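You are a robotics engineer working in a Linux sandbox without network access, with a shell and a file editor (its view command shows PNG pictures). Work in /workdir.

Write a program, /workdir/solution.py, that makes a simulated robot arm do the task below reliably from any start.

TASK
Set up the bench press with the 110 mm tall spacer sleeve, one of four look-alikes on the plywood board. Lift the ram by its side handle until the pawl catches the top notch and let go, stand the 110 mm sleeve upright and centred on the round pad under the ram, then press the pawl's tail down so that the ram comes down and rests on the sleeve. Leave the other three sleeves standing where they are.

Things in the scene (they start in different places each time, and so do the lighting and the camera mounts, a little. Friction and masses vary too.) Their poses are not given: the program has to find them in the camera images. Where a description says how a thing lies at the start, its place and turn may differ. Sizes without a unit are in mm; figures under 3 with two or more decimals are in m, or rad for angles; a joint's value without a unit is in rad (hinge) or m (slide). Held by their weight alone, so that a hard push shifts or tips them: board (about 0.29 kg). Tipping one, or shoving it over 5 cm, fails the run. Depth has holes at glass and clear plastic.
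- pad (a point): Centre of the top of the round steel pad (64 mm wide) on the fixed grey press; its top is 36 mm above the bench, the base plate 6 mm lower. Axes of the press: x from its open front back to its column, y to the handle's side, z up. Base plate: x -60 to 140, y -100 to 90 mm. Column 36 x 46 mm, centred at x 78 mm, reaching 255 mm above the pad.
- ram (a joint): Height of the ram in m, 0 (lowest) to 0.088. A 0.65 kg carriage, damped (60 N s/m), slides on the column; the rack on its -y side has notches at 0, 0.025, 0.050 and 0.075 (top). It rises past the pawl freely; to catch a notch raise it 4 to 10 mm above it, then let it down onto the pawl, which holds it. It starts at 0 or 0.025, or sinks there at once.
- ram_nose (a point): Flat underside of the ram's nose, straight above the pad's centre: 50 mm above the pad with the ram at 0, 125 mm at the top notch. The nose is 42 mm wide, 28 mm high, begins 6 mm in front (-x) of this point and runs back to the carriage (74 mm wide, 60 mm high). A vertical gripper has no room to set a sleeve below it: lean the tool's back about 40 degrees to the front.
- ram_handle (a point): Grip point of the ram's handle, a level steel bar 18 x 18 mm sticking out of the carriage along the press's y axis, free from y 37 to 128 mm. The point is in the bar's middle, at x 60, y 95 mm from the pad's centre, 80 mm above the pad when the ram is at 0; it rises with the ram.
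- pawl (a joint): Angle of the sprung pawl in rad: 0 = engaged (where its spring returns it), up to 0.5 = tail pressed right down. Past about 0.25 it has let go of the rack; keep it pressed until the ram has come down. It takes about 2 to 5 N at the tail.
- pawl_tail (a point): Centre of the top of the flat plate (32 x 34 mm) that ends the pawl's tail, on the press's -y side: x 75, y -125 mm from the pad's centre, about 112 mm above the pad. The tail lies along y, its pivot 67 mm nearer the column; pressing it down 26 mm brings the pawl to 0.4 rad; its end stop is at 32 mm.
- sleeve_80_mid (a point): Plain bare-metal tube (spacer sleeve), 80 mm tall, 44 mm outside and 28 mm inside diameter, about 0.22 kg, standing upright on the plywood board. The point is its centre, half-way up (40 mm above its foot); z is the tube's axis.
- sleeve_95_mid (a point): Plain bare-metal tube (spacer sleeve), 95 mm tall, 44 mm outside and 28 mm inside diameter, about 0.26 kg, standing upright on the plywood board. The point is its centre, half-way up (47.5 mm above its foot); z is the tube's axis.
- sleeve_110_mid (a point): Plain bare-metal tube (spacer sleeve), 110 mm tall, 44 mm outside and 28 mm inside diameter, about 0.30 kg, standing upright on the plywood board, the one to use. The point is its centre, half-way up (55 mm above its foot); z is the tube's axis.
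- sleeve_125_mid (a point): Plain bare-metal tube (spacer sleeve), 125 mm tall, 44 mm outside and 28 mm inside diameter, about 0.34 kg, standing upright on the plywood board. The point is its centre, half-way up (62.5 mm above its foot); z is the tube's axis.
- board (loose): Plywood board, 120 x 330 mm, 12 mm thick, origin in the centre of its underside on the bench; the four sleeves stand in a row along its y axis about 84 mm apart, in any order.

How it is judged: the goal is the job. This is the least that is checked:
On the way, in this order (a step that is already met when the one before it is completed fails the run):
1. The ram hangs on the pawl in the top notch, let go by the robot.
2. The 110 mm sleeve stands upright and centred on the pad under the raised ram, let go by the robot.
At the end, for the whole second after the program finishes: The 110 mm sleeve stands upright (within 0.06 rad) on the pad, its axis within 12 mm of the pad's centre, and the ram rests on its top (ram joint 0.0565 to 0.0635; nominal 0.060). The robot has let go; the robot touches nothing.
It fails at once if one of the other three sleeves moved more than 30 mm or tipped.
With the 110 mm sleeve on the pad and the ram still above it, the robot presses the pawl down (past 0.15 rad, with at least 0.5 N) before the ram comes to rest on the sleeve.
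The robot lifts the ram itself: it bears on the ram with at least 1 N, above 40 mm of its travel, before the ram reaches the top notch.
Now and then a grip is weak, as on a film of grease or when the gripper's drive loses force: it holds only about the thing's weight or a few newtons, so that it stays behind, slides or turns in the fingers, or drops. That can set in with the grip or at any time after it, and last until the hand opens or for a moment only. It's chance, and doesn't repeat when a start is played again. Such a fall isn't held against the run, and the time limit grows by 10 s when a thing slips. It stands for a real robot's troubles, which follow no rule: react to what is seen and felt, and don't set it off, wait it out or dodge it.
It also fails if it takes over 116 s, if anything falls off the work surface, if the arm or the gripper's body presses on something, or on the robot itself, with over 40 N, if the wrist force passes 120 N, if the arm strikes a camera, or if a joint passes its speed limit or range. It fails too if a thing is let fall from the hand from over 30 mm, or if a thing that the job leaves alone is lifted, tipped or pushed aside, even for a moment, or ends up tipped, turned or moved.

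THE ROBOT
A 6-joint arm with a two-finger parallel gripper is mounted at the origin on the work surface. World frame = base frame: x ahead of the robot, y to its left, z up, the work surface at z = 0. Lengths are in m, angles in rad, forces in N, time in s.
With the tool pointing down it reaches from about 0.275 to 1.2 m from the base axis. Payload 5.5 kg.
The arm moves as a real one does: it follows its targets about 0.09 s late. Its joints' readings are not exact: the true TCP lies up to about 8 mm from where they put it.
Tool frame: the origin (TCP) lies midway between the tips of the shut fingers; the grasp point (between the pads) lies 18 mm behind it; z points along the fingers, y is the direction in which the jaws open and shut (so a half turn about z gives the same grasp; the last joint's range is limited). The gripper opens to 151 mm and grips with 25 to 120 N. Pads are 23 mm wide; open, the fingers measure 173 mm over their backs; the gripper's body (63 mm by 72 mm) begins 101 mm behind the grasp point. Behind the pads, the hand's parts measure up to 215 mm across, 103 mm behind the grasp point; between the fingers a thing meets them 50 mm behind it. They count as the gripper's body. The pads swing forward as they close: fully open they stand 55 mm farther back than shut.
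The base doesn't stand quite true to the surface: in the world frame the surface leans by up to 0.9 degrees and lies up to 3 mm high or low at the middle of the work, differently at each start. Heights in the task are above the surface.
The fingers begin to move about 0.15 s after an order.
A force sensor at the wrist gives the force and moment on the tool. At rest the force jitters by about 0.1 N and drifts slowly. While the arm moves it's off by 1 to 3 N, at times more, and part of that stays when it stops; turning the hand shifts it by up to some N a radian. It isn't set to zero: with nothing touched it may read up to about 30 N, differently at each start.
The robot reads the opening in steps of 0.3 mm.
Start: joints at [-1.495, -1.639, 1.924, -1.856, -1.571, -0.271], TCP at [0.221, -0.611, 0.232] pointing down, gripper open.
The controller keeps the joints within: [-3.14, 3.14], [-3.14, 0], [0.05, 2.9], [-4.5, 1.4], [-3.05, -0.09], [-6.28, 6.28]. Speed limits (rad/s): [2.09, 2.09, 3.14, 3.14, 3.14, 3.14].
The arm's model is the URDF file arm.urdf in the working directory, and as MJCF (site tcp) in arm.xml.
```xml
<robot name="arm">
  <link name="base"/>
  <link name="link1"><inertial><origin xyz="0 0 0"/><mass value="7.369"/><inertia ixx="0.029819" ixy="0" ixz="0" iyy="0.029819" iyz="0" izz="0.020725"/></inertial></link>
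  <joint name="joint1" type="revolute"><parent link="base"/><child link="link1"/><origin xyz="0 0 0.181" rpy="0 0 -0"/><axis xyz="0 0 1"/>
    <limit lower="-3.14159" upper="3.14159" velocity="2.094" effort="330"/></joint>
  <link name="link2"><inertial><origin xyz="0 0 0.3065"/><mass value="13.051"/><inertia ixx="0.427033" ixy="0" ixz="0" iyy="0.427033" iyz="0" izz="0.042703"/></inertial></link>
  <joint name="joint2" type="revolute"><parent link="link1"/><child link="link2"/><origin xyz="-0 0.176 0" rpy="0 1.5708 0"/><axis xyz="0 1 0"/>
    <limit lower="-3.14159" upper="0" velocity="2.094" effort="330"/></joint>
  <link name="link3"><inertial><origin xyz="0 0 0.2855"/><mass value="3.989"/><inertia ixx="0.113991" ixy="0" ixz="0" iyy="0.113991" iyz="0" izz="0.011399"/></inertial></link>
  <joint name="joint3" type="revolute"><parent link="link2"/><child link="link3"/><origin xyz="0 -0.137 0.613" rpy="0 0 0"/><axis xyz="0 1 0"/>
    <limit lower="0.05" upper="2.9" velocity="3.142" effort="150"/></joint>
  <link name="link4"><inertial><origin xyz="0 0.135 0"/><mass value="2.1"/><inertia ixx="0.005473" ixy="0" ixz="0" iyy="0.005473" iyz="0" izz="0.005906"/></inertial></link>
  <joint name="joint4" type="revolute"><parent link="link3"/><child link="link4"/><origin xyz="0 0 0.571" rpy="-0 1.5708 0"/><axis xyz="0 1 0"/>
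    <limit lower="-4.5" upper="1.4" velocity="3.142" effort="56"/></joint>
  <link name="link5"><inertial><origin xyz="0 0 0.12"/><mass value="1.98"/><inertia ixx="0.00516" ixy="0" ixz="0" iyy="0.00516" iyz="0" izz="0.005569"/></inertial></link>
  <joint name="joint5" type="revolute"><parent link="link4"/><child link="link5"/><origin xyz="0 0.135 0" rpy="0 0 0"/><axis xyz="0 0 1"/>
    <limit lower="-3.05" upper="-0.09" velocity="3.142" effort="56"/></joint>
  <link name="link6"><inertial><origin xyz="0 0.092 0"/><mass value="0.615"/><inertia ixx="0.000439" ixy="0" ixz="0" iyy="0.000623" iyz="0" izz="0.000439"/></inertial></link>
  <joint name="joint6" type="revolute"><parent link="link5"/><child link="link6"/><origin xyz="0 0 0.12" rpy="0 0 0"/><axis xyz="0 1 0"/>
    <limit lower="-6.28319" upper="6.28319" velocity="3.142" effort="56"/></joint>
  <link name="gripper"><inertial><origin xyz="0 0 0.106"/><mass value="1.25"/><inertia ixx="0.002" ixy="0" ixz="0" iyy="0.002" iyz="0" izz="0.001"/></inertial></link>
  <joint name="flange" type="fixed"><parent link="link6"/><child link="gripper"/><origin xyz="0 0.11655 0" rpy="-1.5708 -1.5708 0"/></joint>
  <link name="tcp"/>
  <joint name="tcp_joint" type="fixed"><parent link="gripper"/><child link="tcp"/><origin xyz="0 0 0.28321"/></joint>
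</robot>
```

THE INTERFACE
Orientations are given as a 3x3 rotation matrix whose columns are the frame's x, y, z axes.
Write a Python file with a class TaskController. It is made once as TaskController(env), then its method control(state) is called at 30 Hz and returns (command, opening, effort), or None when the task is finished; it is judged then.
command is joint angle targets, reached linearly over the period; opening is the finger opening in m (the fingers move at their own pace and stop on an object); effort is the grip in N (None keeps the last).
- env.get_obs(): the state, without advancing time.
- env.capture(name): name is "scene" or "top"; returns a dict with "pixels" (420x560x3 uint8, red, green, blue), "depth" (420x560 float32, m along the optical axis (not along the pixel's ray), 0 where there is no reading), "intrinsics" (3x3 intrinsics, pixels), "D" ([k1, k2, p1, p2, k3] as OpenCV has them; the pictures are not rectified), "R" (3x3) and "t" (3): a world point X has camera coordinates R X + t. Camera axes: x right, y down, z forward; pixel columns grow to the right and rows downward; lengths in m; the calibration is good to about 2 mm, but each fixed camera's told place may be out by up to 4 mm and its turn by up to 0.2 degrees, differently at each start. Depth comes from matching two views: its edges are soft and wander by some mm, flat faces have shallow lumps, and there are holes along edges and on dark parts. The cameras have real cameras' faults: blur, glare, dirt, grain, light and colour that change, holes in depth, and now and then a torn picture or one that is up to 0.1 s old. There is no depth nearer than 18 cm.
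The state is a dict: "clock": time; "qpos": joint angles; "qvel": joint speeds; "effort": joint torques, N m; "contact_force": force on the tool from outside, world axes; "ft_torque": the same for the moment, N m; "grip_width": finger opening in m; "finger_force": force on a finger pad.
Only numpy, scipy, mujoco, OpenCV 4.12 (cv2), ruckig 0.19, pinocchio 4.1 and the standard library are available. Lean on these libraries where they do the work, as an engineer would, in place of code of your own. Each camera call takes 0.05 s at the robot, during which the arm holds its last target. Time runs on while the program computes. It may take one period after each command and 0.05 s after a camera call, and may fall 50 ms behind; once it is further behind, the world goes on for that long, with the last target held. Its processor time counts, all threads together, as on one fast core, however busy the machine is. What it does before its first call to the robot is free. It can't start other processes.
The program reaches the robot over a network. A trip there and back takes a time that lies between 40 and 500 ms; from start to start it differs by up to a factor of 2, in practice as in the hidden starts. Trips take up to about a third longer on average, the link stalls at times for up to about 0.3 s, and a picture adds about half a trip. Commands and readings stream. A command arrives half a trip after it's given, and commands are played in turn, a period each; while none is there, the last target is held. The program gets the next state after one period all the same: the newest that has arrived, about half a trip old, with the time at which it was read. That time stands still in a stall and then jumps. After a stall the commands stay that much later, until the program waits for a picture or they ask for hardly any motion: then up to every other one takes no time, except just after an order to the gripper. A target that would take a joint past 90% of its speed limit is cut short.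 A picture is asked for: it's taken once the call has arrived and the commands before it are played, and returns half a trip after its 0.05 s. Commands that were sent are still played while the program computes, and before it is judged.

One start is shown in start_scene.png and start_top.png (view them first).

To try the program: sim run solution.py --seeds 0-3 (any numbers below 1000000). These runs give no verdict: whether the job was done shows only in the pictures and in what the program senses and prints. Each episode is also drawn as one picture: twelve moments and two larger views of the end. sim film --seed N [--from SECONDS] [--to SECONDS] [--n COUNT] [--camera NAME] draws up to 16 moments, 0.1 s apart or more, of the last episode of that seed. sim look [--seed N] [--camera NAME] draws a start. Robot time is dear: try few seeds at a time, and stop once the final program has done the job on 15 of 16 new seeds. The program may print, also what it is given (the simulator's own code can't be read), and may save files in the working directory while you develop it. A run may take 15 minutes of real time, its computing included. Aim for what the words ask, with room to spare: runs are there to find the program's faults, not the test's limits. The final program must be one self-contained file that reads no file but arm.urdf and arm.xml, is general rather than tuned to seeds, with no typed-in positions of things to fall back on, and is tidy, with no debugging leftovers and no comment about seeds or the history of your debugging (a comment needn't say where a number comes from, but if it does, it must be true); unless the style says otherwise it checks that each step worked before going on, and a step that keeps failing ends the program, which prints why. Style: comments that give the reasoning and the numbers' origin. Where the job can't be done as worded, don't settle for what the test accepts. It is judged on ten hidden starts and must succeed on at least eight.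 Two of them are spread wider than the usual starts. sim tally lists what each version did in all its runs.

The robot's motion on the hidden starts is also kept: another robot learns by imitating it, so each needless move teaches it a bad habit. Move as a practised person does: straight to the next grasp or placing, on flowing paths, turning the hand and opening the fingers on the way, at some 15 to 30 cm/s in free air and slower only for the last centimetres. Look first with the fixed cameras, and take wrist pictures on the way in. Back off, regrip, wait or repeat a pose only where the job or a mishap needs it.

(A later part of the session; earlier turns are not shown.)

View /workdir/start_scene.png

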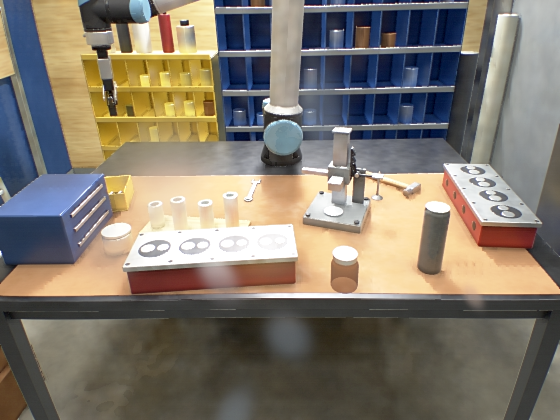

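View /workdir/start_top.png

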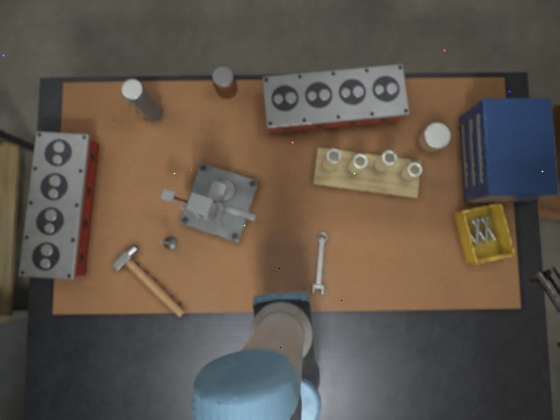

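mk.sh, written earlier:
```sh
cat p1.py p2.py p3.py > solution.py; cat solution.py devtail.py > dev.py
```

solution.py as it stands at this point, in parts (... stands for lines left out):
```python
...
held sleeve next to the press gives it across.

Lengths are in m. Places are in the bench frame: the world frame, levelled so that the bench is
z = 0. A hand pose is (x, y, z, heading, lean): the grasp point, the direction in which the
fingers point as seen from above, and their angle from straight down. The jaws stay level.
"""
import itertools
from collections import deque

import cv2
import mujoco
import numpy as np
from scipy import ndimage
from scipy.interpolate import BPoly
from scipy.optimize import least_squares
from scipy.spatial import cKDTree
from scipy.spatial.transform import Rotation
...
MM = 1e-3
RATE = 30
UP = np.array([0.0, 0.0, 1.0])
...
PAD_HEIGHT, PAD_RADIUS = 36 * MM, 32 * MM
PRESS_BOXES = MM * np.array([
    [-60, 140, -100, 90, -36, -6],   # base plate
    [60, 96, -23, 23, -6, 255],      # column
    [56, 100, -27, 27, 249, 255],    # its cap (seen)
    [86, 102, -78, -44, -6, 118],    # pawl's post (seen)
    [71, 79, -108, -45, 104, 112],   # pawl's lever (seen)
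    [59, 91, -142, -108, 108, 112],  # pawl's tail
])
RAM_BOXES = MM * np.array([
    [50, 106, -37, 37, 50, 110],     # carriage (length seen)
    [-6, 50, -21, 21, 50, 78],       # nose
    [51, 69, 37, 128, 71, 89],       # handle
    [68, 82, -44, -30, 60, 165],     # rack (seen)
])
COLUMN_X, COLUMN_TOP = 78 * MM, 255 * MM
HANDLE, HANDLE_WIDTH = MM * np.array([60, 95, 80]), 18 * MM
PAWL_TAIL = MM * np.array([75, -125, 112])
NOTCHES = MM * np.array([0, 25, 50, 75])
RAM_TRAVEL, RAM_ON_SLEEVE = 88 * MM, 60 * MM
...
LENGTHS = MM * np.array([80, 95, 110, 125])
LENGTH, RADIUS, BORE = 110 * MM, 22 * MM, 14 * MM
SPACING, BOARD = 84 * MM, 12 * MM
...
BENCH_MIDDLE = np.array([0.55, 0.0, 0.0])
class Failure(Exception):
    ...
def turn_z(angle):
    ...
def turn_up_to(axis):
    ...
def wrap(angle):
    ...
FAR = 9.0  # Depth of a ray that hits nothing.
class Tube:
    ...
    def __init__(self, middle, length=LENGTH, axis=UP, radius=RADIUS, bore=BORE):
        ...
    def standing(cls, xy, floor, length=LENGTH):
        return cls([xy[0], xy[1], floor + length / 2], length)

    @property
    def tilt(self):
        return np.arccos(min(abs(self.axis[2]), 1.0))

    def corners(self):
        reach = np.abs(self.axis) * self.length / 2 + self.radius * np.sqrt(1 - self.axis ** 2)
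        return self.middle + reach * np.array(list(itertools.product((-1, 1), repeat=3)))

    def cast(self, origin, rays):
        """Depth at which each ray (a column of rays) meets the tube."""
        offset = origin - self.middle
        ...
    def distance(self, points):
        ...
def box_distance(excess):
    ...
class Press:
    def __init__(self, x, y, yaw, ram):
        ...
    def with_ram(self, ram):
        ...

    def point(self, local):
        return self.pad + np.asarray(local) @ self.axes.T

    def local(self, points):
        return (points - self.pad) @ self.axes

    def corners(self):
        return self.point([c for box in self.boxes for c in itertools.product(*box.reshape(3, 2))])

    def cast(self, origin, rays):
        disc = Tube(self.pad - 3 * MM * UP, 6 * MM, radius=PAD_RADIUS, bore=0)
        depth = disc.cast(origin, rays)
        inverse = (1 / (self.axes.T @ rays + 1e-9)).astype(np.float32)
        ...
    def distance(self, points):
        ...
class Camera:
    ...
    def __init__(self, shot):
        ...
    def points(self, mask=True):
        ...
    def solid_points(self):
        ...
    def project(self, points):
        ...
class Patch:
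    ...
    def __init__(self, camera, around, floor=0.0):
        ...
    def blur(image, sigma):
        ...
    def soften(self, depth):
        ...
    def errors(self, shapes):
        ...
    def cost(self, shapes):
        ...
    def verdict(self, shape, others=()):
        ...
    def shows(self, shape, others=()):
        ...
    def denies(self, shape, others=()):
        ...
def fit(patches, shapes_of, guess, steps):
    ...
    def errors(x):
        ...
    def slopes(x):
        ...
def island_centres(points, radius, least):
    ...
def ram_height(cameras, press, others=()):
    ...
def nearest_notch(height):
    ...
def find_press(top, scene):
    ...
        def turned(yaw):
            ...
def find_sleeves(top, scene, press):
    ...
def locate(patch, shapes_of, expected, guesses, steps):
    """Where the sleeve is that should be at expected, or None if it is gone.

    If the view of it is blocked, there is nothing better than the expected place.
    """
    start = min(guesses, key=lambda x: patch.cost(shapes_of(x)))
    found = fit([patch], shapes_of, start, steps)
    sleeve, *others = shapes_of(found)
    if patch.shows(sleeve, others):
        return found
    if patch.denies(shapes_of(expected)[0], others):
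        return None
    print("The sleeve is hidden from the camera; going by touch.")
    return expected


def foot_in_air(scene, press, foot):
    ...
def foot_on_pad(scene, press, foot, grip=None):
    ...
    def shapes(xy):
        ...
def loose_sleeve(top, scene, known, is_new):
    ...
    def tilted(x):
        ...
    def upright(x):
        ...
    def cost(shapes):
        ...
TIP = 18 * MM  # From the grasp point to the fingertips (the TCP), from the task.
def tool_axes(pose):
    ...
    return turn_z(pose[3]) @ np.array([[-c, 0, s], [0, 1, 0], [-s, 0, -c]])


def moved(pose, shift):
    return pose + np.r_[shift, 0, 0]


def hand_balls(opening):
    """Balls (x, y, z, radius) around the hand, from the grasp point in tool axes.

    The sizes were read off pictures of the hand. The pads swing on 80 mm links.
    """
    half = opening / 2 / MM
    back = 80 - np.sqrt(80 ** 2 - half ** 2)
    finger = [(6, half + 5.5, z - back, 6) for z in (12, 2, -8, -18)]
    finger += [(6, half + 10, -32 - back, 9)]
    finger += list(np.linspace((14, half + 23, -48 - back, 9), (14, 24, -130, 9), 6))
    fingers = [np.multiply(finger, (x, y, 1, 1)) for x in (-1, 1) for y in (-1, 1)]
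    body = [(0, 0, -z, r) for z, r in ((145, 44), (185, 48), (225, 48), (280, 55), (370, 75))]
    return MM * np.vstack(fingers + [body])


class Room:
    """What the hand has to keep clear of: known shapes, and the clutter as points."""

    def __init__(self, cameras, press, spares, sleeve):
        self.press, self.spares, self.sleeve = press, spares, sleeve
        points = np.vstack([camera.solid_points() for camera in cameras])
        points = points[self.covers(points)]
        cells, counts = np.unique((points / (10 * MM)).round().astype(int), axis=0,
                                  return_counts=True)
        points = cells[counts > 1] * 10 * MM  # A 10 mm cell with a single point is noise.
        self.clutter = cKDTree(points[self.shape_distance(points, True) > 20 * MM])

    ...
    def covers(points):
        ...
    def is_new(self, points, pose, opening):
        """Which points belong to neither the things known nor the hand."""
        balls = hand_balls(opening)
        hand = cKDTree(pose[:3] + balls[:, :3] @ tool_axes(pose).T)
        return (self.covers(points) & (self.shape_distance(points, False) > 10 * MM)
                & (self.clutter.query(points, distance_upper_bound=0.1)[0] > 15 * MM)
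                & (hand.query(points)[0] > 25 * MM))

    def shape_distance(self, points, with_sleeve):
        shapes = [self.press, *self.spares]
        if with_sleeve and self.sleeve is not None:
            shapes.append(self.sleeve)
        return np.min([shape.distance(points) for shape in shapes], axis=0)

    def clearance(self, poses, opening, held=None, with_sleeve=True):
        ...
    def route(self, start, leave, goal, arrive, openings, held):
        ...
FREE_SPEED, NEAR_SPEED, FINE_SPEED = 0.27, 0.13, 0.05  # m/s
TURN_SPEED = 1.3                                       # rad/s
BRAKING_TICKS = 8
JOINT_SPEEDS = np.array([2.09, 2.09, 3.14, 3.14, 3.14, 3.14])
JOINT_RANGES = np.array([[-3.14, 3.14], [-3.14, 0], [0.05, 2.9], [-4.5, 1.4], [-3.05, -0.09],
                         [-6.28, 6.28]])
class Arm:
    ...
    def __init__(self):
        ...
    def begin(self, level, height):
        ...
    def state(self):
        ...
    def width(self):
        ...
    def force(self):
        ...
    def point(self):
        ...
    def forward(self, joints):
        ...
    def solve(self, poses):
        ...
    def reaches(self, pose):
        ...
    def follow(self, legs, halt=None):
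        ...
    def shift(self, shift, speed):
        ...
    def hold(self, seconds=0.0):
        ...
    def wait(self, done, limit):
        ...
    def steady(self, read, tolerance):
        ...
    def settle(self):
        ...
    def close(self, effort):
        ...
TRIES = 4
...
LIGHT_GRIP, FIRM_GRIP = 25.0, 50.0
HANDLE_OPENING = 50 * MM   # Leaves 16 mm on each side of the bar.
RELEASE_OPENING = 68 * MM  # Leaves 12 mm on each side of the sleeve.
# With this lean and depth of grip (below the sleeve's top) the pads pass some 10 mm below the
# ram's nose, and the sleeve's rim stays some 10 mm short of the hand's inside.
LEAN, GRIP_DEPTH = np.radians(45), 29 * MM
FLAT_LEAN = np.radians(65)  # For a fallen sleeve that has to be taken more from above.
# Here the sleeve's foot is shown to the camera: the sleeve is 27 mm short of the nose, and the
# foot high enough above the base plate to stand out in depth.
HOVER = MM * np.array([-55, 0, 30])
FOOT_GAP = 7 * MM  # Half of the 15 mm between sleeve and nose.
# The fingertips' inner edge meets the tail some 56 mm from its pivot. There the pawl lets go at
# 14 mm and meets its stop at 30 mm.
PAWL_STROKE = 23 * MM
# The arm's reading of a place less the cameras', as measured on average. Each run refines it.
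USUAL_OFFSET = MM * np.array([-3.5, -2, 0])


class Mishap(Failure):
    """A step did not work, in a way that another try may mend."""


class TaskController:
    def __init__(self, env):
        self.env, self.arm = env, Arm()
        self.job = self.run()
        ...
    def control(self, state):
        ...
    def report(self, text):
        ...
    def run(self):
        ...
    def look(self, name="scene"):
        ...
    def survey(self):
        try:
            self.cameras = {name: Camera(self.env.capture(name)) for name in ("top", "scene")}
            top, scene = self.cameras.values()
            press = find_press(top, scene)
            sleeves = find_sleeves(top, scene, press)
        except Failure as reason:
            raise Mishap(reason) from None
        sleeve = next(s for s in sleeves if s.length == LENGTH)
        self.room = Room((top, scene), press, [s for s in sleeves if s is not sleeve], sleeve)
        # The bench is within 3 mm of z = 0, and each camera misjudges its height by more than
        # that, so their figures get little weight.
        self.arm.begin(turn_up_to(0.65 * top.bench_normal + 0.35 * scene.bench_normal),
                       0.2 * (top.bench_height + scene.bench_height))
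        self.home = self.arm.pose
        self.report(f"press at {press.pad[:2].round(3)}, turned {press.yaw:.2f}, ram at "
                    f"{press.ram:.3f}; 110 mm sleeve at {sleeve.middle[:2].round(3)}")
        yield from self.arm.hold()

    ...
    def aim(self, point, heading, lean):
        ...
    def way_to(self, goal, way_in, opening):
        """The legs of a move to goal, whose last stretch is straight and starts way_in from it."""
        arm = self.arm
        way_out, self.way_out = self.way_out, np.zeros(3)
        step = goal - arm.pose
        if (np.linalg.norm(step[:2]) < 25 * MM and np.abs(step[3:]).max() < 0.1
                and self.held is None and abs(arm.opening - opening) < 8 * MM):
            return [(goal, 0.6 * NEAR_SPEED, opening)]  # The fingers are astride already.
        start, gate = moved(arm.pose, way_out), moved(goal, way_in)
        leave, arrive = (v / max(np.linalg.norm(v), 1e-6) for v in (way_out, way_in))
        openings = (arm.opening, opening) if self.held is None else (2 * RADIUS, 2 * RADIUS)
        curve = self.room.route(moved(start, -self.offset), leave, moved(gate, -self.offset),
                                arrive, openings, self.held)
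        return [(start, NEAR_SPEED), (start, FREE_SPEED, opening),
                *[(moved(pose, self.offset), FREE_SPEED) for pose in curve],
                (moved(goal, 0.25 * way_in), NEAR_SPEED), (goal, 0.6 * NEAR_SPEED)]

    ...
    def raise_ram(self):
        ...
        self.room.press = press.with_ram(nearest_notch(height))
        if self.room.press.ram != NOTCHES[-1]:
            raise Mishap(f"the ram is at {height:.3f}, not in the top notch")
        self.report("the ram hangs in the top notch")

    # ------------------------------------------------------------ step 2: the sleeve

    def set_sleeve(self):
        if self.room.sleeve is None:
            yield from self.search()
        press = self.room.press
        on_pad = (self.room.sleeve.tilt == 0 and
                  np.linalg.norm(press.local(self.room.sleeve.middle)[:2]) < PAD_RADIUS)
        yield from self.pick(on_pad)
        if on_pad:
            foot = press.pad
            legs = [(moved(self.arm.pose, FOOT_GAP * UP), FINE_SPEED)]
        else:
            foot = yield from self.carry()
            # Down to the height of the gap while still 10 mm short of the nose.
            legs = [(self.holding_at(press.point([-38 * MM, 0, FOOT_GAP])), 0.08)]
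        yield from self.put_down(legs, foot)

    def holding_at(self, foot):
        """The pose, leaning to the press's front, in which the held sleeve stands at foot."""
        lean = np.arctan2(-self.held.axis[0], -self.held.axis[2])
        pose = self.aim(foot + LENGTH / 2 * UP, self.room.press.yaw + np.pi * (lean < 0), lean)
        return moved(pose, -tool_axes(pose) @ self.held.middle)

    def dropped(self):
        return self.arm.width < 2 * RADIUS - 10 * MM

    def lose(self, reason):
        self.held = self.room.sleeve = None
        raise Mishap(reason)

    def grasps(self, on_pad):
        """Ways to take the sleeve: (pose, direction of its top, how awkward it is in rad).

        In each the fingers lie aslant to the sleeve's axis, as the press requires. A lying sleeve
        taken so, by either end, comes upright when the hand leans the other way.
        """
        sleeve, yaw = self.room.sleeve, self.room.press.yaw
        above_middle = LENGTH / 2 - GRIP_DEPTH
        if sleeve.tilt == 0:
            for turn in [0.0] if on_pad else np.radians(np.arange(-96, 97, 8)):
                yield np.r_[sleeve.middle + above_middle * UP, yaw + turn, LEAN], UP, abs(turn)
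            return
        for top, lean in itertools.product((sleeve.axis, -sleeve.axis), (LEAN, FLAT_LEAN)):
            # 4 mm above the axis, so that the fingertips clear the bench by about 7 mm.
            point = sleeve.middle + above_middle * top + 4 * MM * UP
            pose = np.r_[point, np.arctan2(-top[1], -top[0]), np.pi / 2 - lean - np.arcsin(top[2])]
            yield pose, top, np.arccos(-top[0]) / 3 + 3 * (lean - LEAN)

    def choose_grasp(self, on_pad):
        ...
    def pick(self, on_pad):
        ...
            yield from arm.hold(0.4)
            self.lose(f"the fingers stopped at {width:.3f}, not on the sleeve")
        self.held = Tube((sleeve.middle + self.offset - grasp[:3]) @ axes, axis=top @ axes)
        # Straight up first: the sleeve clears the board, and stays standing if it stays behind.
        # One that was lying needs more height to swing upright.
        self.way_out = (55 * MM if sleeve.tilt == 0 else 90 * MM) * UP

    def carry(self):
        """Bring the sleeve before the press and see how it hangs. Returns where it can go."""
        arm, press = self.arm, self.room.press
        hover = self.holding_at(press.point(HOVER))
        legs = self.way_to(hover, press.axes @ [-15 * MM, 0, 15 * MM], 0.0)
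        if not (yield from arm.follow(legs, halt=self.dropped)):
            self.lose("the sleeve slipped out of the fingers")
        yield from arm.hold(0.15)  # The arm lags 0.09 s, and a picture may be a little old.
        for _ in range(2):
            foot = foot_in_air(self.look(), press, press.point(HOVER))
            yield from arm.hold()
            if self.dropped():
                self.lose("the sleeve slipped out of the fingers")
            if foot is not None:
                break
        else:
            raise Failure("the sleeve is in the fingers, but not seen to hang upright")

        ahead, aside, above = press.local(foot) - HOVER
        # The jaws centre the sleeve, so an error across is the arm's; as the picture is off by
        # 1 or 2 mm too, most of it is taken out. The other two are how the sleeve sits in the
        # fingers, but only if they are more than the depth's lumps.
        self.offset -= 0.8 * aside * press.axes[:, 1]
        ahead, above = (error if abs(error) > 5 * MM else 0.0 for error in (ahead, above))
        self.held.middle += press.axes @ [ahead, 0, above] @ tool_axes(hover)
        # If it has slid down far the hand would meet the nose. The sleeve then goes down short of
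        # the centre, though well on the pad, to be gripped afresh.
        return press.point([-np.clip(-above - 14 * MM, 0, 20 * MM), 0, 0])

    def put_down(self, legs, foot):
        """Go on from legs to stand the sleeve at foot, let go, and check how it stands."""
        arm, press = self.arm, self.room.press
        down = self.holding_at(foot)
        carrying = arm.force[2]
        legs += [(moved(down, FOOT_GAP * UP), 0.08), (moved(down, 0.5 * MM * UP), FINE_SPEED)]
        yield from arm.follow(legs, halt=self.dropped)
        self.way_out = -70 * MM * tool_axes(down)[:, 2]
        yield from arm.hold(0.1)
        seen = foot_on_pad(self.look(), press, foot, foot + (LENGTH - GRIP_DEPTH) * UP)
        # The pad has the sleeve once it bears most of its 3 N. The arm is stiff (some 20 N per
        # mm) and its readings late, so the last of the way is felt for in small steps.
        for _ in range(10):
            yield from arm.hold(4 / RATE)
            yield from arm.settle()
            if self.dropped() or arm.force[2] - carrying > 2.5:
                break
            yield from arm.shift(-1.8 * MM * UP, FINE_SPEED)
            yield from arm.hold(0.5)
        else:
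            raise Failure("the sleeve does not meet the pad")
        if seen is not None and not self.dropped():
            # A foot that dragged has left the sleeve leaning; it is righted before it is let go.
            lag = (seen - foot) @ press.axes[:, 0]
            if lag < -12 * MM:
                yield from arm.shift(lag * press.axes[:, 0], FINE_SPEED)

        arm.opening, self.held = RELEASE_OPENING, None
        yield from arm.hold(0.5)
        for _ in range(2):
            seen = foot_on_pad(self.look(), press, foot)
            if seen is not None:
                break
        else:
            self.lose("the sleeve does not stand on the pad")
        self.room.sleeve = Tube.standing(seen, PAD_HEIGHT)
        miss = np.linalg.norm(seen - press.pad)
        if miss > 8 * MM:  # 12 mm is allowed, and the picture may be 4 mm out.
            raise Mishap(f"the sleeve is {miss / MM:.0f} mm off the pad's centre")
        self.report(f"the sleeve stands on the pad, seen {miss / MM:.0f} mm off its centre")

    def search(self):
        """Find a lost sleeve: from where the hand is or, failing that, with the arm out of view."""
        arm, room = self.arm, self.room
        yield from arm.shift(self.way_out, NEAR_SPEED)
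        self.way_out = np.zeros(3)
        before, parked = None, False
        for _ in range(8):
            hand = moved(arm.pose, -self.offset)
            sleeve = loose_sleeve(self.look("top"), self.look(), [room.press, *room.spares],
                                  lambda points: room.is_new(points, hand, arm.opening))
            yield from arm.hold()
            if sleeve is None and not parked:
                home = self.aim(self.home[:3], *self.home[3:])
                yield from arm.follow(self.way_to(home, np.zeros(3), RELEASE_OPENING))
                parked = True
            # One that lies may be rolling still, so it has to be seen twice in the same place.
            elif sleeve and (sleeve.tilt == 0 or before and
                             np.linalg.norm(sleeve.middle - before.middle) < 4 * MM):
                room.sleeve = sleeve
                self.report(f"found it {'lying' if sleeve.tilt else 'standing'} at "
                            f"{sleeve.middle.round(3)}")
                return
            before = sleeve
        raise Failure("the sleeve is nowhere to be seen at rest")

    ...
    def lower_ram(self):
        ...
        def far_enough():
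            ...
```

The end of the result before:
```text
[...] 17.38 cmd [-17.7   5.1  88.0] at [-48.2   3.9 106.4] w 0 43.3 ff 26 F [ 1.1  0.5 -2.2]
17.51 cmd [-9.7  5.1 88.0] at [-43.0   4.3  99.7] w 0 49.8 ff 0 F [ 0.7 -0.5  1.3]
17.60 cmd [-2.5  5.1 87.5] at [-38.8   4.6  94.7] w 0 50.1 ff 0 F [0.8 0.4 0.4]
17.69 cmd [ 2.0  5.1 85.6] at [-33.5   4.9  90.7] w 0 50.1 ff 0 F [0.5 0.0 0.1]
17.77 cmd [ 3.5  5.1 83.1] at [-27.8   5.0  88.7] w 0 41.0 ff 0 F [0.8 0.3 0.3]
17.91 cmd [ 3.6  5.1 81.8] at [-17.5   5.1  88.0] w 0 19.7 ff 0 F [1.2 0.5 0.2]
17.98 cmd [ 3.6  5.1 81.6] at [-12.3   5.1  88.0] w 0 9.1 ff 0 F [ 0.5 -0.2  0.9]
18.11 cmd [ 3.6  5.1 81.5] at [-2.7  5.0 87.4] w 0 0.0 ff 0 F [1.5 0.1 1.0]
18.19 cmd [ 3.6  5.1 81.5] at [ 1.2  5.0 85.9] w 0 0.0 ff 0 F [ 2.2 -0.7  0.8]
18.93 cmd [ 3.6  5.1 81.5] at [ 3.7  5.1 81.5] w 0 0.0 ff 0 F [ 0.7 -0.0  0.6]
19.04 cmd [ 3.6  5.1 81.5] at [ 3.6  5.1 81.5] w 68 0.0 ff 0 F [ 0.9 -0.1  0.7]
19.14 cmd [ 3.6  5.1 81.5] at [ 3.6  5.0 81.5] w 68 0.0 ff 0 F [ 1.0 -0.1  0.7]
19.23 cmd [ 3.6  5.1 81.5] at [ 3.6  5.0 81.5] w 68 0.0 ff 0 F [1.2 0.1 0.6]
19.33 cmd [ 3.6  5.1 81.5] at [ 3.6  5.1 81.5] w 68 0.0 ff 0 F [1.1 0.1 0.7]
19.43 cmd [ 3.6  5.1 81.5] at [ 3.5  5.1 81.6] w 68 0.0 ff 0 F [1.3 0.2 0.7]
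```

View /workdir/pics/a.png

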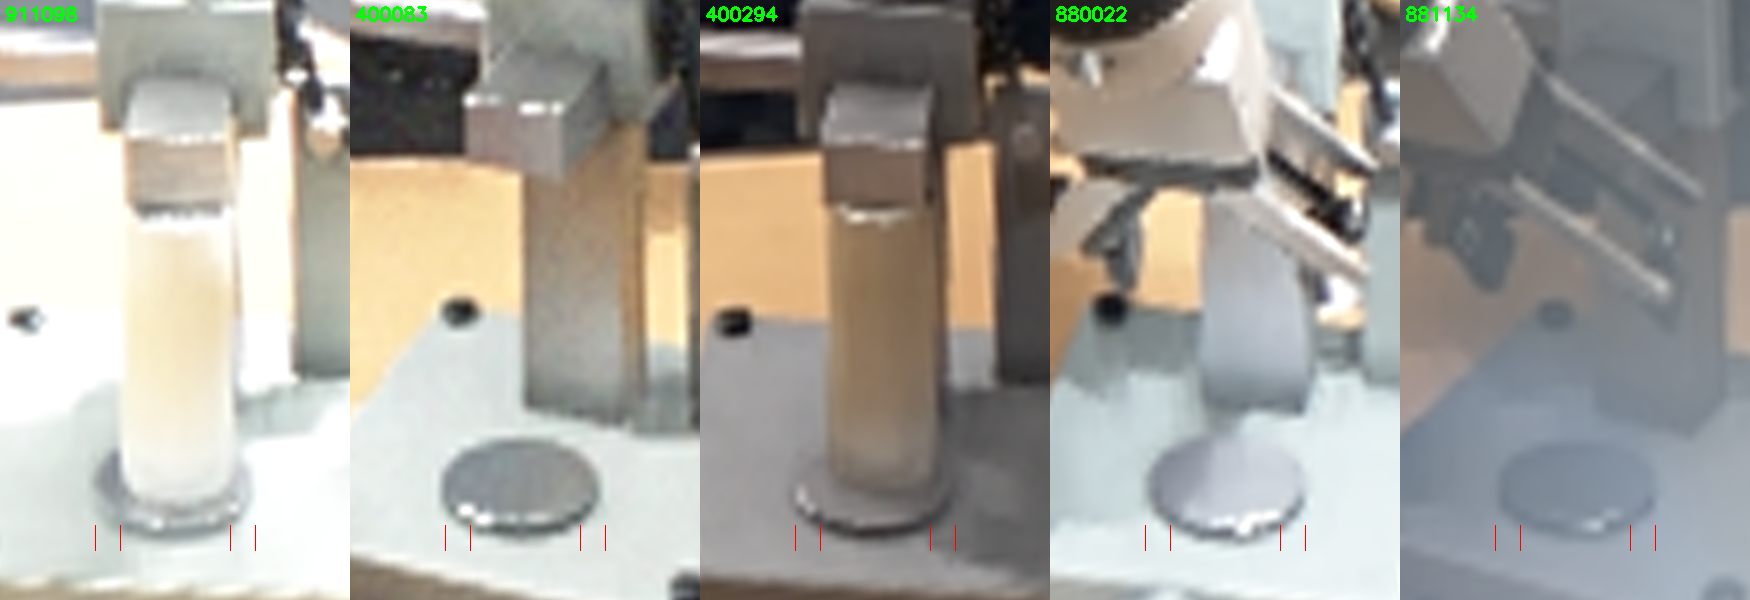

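```bash
cd /workdir; python3 - <<'E'
import re
def sub(s,a,b):
    assert s.count(a)==1,(s.count(a),a); return s.replace(a,b)
def between(s,a,b,new):
    i=s.index(a); j=s.index(b,i); return s[:i]+new+s[j:]
s=open('p1.py').read()
s=sub(s,"from collections import deque","from collections import deque, namedtuple")
s=sub(s,'''    if patch.shows(sleeve, others):
        return found
''','''    # A fit that strays further than this has settled on something else, such as the column.
    if patch.shows(sleeve, others) and np.linalg.norm(found - expected) < 45 * MM:
        return found
''')
open('p1.py','w').write(s)
s=open('p2.py').read()
s=sub(s,'''        points = np.vstack([camera.solid_points() for camera in cameras])
''','''        self.from_above = top.points()
        points = np.vstack([top.solid_points(), scene.solid_points()])
''').replace("def __init__(self, cameras, press, spares","def __init__(self, top, scene, press, spares")
s=sub(s,'''    def shape_distance(''','''    def bare_spots(self, near):
        """Places well within reach with 90 mm of bare bench around them, the nearest first."""
        spots = np.mgrid[0.35:0.85:0.03, -0.6:0.6:0.03].reshape(2, -1).T
        plan = cKDTree(self.from_above[:, :2])
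        for spot in spots[np.linalg.norm(spots - near[:2], axis=1).argsort()]:
            heights = self.from_above[plan.query_ball_point(spot, 90 * MM), 2]
            # Such a disc has some 2500 pixels if nothing hides it and the bench does not end.
            if len(heights) > 2000 and np.percentile(np.abs(heights), 99) < 10 * MM:
                yield spot

    def shape_distance(''')
s=sub(s,'''def hand_balls(opening):
    """Balls (x, y, z, radius) around the hand, from the grasp point in tool axes.

    The sizes were read off pictures of the hand. The pads swing on 80 mm links.
    """
    half = opening / 2 / MM
    back = 80 - np.sqrt(80 ** 2 - half ** 2)
''','''def pad_setback(opening):
    """How far the pads stand back from where they are when shut. They swing on 80 mm links."""
    return 80 * MM - np.sqrt((80 * MM) ** 2 - (opening / 2) ** 2)


def hand_balls(opening):
    """Balls (x, y, z, radius) around the hand, from the grasp point in tool axes.

    The sizes were read off pictures of the hand.
    """
    half, back = opening / 2 / MM, pad_setback(opening) / MM
''')
open('p2.py','w').write(s)
s=open('p3.py').read()
s=sub(s,"Room((top, scene), press","Room(top, scene, press")
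s=re.sub(r"FLAT_LEAN = .*\n","",s)
s=sub(s,"if self.held is None else (2 * RADIUS, 2 * RADIUS)","if self.held is None else (arm.width, arm.width)")
s=sub(s,"class Mishap(",'''# A way to take the sleeve: the hand's pose, the direction of what will be the sleeve's top, its
# size between the jaws, and how awkward the grasp is, in rad of extra turning.
Grasp = namedtuple("Grasp", "pose top span awkward")


def slanted_grasps(sleeve, press):
    """Grasps with the fingers at LEAN to the sleeve's axis, as the press requires.

    A lying sleeve taken so, by either end, comes upright when the hand leans the other way.
    """
    above_middle = LENGTH / 2 - GRIP_DEPTH
    if sleeve.tilt == 0:
        turns = [0.0] if press.bears(sleeve) else np.radians(np.arange(-96, 97, 8))
        return [Grasp(np.r_[sleeve.middle + above_middle * UP, press.yaw + turn, LEAN],
                      UP, 2 * RADIUS, abs(turn)) for turn in turns]
    return [Grasp(np.r_[sleeve.middle + above_middle * top + OFF_BENCH,
                        np.arctan2(-top[1], -top[0]), np.pi / 2 - LEAN - np.arcsin(top[2])],
                  top, 2 * RADIUS, np.arccos(-top[0]) / 3) for top in (sleeve.axis, -sleeve.axis)]


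def plumb_grasps(sleeve):
    """Grasps of a lying sleeve from straight above: across it, or by its ends."""
    middle, axis = sleeve.middle + OFF_BENCH, sleeve.axis
    heading = np.arctan2(axis[1], axis[0])
    across = [Grasp(np.r_[middle + along * axis, heading, 0], axis, 2 * RADIUS, abs(along) / LENGTH)
              for along in MM * np.array([0, -25, 25])]
    by_ends = np.r_[middle - pad_setback(LENGTH) * UP, heading + np.pi / 2, 0]
    return across + [Grasp(by_ends, axis, LENGTH, 1.0)]


class Mishap(''').replace("USUAL_OFFSET = MM * np.array([-3.5, -2, 0])\n\n\n","USUAL_OFFSET = MM * np.array([-3.5, -2, 0])\n# A lying sleeve is gripped this far above its axis, so that the fingertips clear the bench.\nOFF_BENCH = 4 * MM * UP\n\n")
s=between(s,"    def set_sleeve(","    def holding_at(",'''    def set_sleeve(self):
        room, press = self.room, self.room.press
        if room.sleeve is None:
            yield from self.search()
        choice = self.roomiest(slanted_grasps(room.sleeve, press))
        if choice is None and room.sleeve.tilt > 0:
            yield from self.lay_in_the_open()
            yield from self.search()
            choice = self.roomiest(slanted_grasps(room.sleeve, press))
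        yield from self.pick(choice)
        if press.bears(room.sleeve):
            foot = press.pad
            legs = [(moved(self.arm.pose, FOOT_GAP * UP), FINE_SPEED)]
        else:
            foot = yield from self.carry()
            # Down to the height of the gap while still 10 mm short of the nose.
            legs = [(self.holding_at(press.point([-38 * MM, 0, FOOT_GAP])), 0.08)]
        yield from self.put_down(legs, foot)

''')
s=between(s,"    def grasps(","    def carry(",'''    def roomiest(self, grasps, least=0.0):
        """The grasp with the most room and the opening for it, or None if none has the least."""
        room, options = self.room, []
        rises = [FOOT_GAP] if room.press.bears(room.sleeve) else MM * np.array([20, 40, 60])
        for grasp in grasps:
            back = -APPROACH * tool_axes(grasp.pose)[:, 2]
            approach = [moved(grasp.pose, k * back) for k in np.linspace(0, 1, 5)]
            lift = [moved(grasp.pose, rise * UP) for rise in rises]
            lift_gap = room.clearance(lift, grasp.span, with_sleeve=False).min()
            for play in MM * np.array([6, 9, 12, 15]):
                opening = grasp.span + 2 * play
                gap = min(room.clearance(approach, opening, with_sleeve=False).min(), lift_gap)
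                # A radian of awkwardness is worth 3 mm of room; wider jaws break a tie.
                score = min(gap, play) - 3 * MM * grasp.awkward + 0.02 * play
                if gap > least:
                    options.append((score, grasp, opening))
        for _, grasp, opening in sorted(options, key=lambda option: -option[0]):
            if self.arm.reaches(self.aim(grasp.pose[:3], *grasp.pose[3:])):
                return grasp, opening
        return None

    def pick(self, choice):
        if choice is None:
            raise Failure("there is no room for the fingers around the sleeve")
        arm, sleeve, (grasp, opening) = self.arm, self.room.sleeve, choice
        pose = self.aim(grasp.pose[:3], *grasp.pose[3:])
        axes = tool_axes(pose)
        yield from arm.follow(self.way_to(pose, -APPROACH * axes[:, 2], opening))
        yield from arm.close(LIGHT_GRIP)
        if abs(arm.width - grasp.span) > 6 * MM:
            width, arm.opening, self.way_out = arm.width, opening, -APPROACH * axes[:, 2]
            yield from arm.hold(0.4)
            self.lose(f"the fingers stopped at {width:.3f}, not on the sleeve")
        self.held = Tube((sleeve.middle - grasp.pose[:3]) @ axes, axis=grasp.top @ axes)
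        # Straight up first: the sleeve clears the board, and stays standing if it stays behind.
        # One that was lying needs more height to swing upright.
        self.way_out = (55 * MM if sleeve.tilt == 0 else 90 * MM) * UP

    def lay_in_the_open(self):
        """Move a fallen sleeve to where there is room to take it aslant."""
        arm, room, sleeve = self.arm, self.room, self.room.sleeve
        choice = self.roomiest(plumb_grasps(sleeve))
        turns = np.radians([0, 45, -45, 90])
        for spot, turn in ((spot, t) for spot in room.bare_spots(sleeve.middle) for t in turns):
            laid = Tube([*spot, RADIUS], axis=turn_z(turn) @ (sleeve.axis * [1, 1, 0]))
            if self.roomiest(slanted_grasps(laid, room.press), least=5 * MM):
                break
        else:
            raise Failure("there is no bare place to lay the sleeve")
        yield from self.pick(choice)
        # Its lower end is let go 2 mm above the bench.
        middle = laid.middle + (abs(sleeve.axis[2]) * LENGTH / 2 + 2 * MM) * UP
        pose = self.aim(middle, arm.pose[3] + turn, 0)
        pose = moved(pose, -tool_axes(pose) @ self.held.middle)
        yield from arm.follow(self.way_to(pose, 50 * MM * UP, 0.0), halt=self.dropped)
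        arm.opening, self.way_out, self.held, room.sleeve = choice[1], 90 * MM * UP, None, None
        yield from arm.hold(0.5)

''')
s=sub(s,"# Here the sleeve's foot is shown","APPROACH = 65 * MM  # Along the fingers; takes their tips well clear of the sleeve.\n# Here the sleeve's foot is shown")
s=sub(s,"self.way_out = -70 * MM * tool_axes","self.way_out = -(APPROACH + 5 * MM) * tool_axes").replace("-(APPROACH + 5 * MM)","-APPROACH")
s=sub(s,'''        if seen is not None and not self.dropped():
            # A foot that dragged has left the sleeve leaning; it is righted before it is let go.
            lag = (seen - foot) @ press.axes[:, 0]
            if lag < -12 * MM:
                yield from arm.shift(lag * press.axes[:, 0], FINE_SPEED)
''','''        if self.dropped():
            self.lose("the sleeve slipped out of the fingers")
        # A foot that dragged has left the sleeve leaning; it is righted before it is let go.
        lag = 0.0 if seen is None else (seen - foot) @ press.axes[:, 0]
        if lag < -12 * MM:
            yield from arm.shift(lag * press.axes[:, 0], FINE_SPEED)
''')
s=sub(s,"for _ in range(8):\n            hand","for _ in range(12):\n            hand")
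open('p3.py','w').write(s)
s=open('p1.py').read()
s=sub(s,'''    def corners(self):
        return self.point(''','''    def bears(self, sleeve):
        """Whether the sleeve stands on the pad."""
        return sleeve.tilt == 0 and np.linalg.norm(self.local(sleeve.middle)[:2]) < PAD_RADIUS

    def corners(self):
        return self.point(''')
open('p1.py','w').write(s)
E
sh mk.sh; awk 'length>100{print FILENAME":"FNR}' solution.py; OMP_NUM_THREADS=1 python3 fake.py | cut -c1-170 | head -3
cat > t2.py <<'E'
import pickle,sys,solution as S,numpy as np
log,caps,p,_=pickle.load(open(sys.argv[1],'rb'))
class Env:
    def capture(s,n): return caps[0][2] if n=='top' else caps[1][2]
c=S.TaskController(Env()); c.control(log[0][0]); r=c.room; r.press=r.press.with_ram(.075)
for k in range(2,len(caps)-1):
    if caps[k][0]=='top':
        c.cameras['top'].depth=caps[k][2]['depth']; c.cameras['scene'].depth=caps[k+1][2]['depth']; pose=log[min(caps[k][1],len(log)-1)][2]
        s=S.loose_sleeve(*c.cameras.values(),[r.press,*r.spares],lambda P:r.is_new(P,pose,.068))
        print(caps[k][1],s and (s.middle.round(4),s.axis.round(2)))
E
python3 t2.py data/r_17992228400083.pkl
mkexp(){ (cat dev.py; echo "MODE='$1'; TICK=${2:-0}"; cat inj.py) > exp.py; }
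mkexp drop 30; sim run exp.py --seeds 19-20; mkexp late;  sim run exp.py --seeds 21-22
```

```text
17.8 [0.78/0.77 gap 237,29,29 z0.25 t0.01] [0.32/0.29 gap 39,31,35 z0.25 t0.01] [0.36/0.32 gap 31,27,37 z0.18 t0.04] [0.24/0.18 gap 12,12,36 z0.22 t0.04]
18.2 [0.85/0.84 gap 244,26,26 z0.26 t0.01] [0.33/0.30 gap 39,26,26 z0.25 t0.01] [0.35/0.33 gap 37,36,37 z0.18 t0.01] [0.24/0.18 gap 12,12,36 z0.22 t0.04]
17.9 [0.71/0.71 gap 235,29,29 z0.25 t0.01] [0.39/0.36 gap 39,30,35 z0.25 t0.02] [0.40/0.37 gap 39,33,37 z0.18 t0.03] [0.24/0.18 gap 12,12,36 z0.22 t0.04]
  0.0 s  press at [0.557 0.036], turned 2.81, ram at 0.025; 110 mm sleeve at [ 0.605 -0.295]
376 None
472 None
473 None
474 (array([ 0.7055, -0.1813,  0.022 ]), array([ 1.  , -0.05,  0.02]))
475 None
476 None
477 (array([ 0.7047, -0.1804,  0.022 ]), array([ 1.  , -0.05,  0.06]))
478 (array([ 0.705 , -0.1803,  0.022 ]), array([ 1.  , -0.04,  0.06]))
seed 19: ran (30.82 s, 3.97 s of it while the program computed)
  peaks (forces smoothed over 0.04 s; joint_speed as a share of its limit): {'wrist_N': 49.46, 'joint_speed': 0.54}
  printed:
    data/r_17992230013838.pkl
      0.0 s  press at [0.557 0.036], turned 2.81, ram at 0.025; 110 mm sleeve at [ 0.605 -0.295]
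      8.1 s  the ram hangs in the top notch
     14.5 s  trying again: the sleeve slipped out of the fingers
     28.2 s  found it standing at [ 0.781 -0.708  0.114]
    Gave up at 28.2 s: there is no room for the fingers around the sleeve.
seed 20: ran (63.99 s, 3.2 s of it while the program computed)
  peaks (forces smoothed over 0.04 s; joint_speed as a share of its limit): {'wrist_N': 42.75, 'joint_speed': 0.43}
  printed:
    data/r_17992230014614.pkl
      0.0 s  press at [0.561 0.224], turned 2.91, ram at 0.025; 110 mm sleeve at [ 0.625 -0.081]
      9.0 s  the ram hangs in the top notch
     15.6 s  trying again: the sleeve slipped out of the fingers
     24.8 s  found it lying at [0.777 0.035 0.022]
     43.6 s  found it lying at [0.707 0.12  0.022]
     55.5 s  the sleeve stands on the pad, seen 7 mm off its centre
     59.6 s  the ram rests on the sleeve, seen at 0.060
     61.2 s  done
seed 19 drawn, picture: /workdir/pics/film_41_19.png
seed 20 drawn, picture: /workdir/pics/film_41_20.png
2 run
seed 21: ran (64.63 s, 2.67 s of it while the program computed)
  peaks (forces smoothed over 0.04 s; joint_speed as a share of its limit): {'wrist_N': 43.88, 'joint_speed': 0.56}
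  printed:
    data/r_17992230702257.pkl
      0.0 s  press at [0.508 0.174], turned 2.59, ram at 0.025; 110 mm sleeve at [ 0.614 -0.225]
      8.6 s  the ram hangs in the top notch
     18.9 s  trying again: the sleeve slipped out of the fingers
     28.0 s  found it lying at [0.649 0.09  0.022]
     45.2 s  found it lying at [0.651 0.089 0.022]
     56.2 s  the sleeve stands on the pad, seen 3 mm off its centre
     60.3 s  the ram rests on the sleeve, seen at 0.060
     61.9 s  done
seed 22: ran (43.95 s, 1.42 s of it while the program computed)
  peaks (forces smoothed over 0.04 s; joint_speed as a share of its limit): {'wrist_N': 19.54, 'joint_speed': 0.49}
  printed:
    data/r_17992230701832.pkl
      0.0 s  press at [0.604 0.259], turned 2.80, ram at 0.000; 110 mm sleeve at [ 0.456 -0.291]
      9.2 s  the ram hangs in the top notch
     20.6 s  trying again: the sleeve slipped out of the fingers
     24.3 s  found it lying at [0.727 0.184 0.022]
     35.7 s  the sleeve stands on the pad, seen 1 mm off its centre
     39.9 s  the ram rests on the sleeve, seen at 0.058
     41.4 s  done
seed 21 drawn, picture: /workdir/pics/film_43_21.png
seed 22 drawn, picture: /workdir/pics/film_43_22.png
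2 run
```

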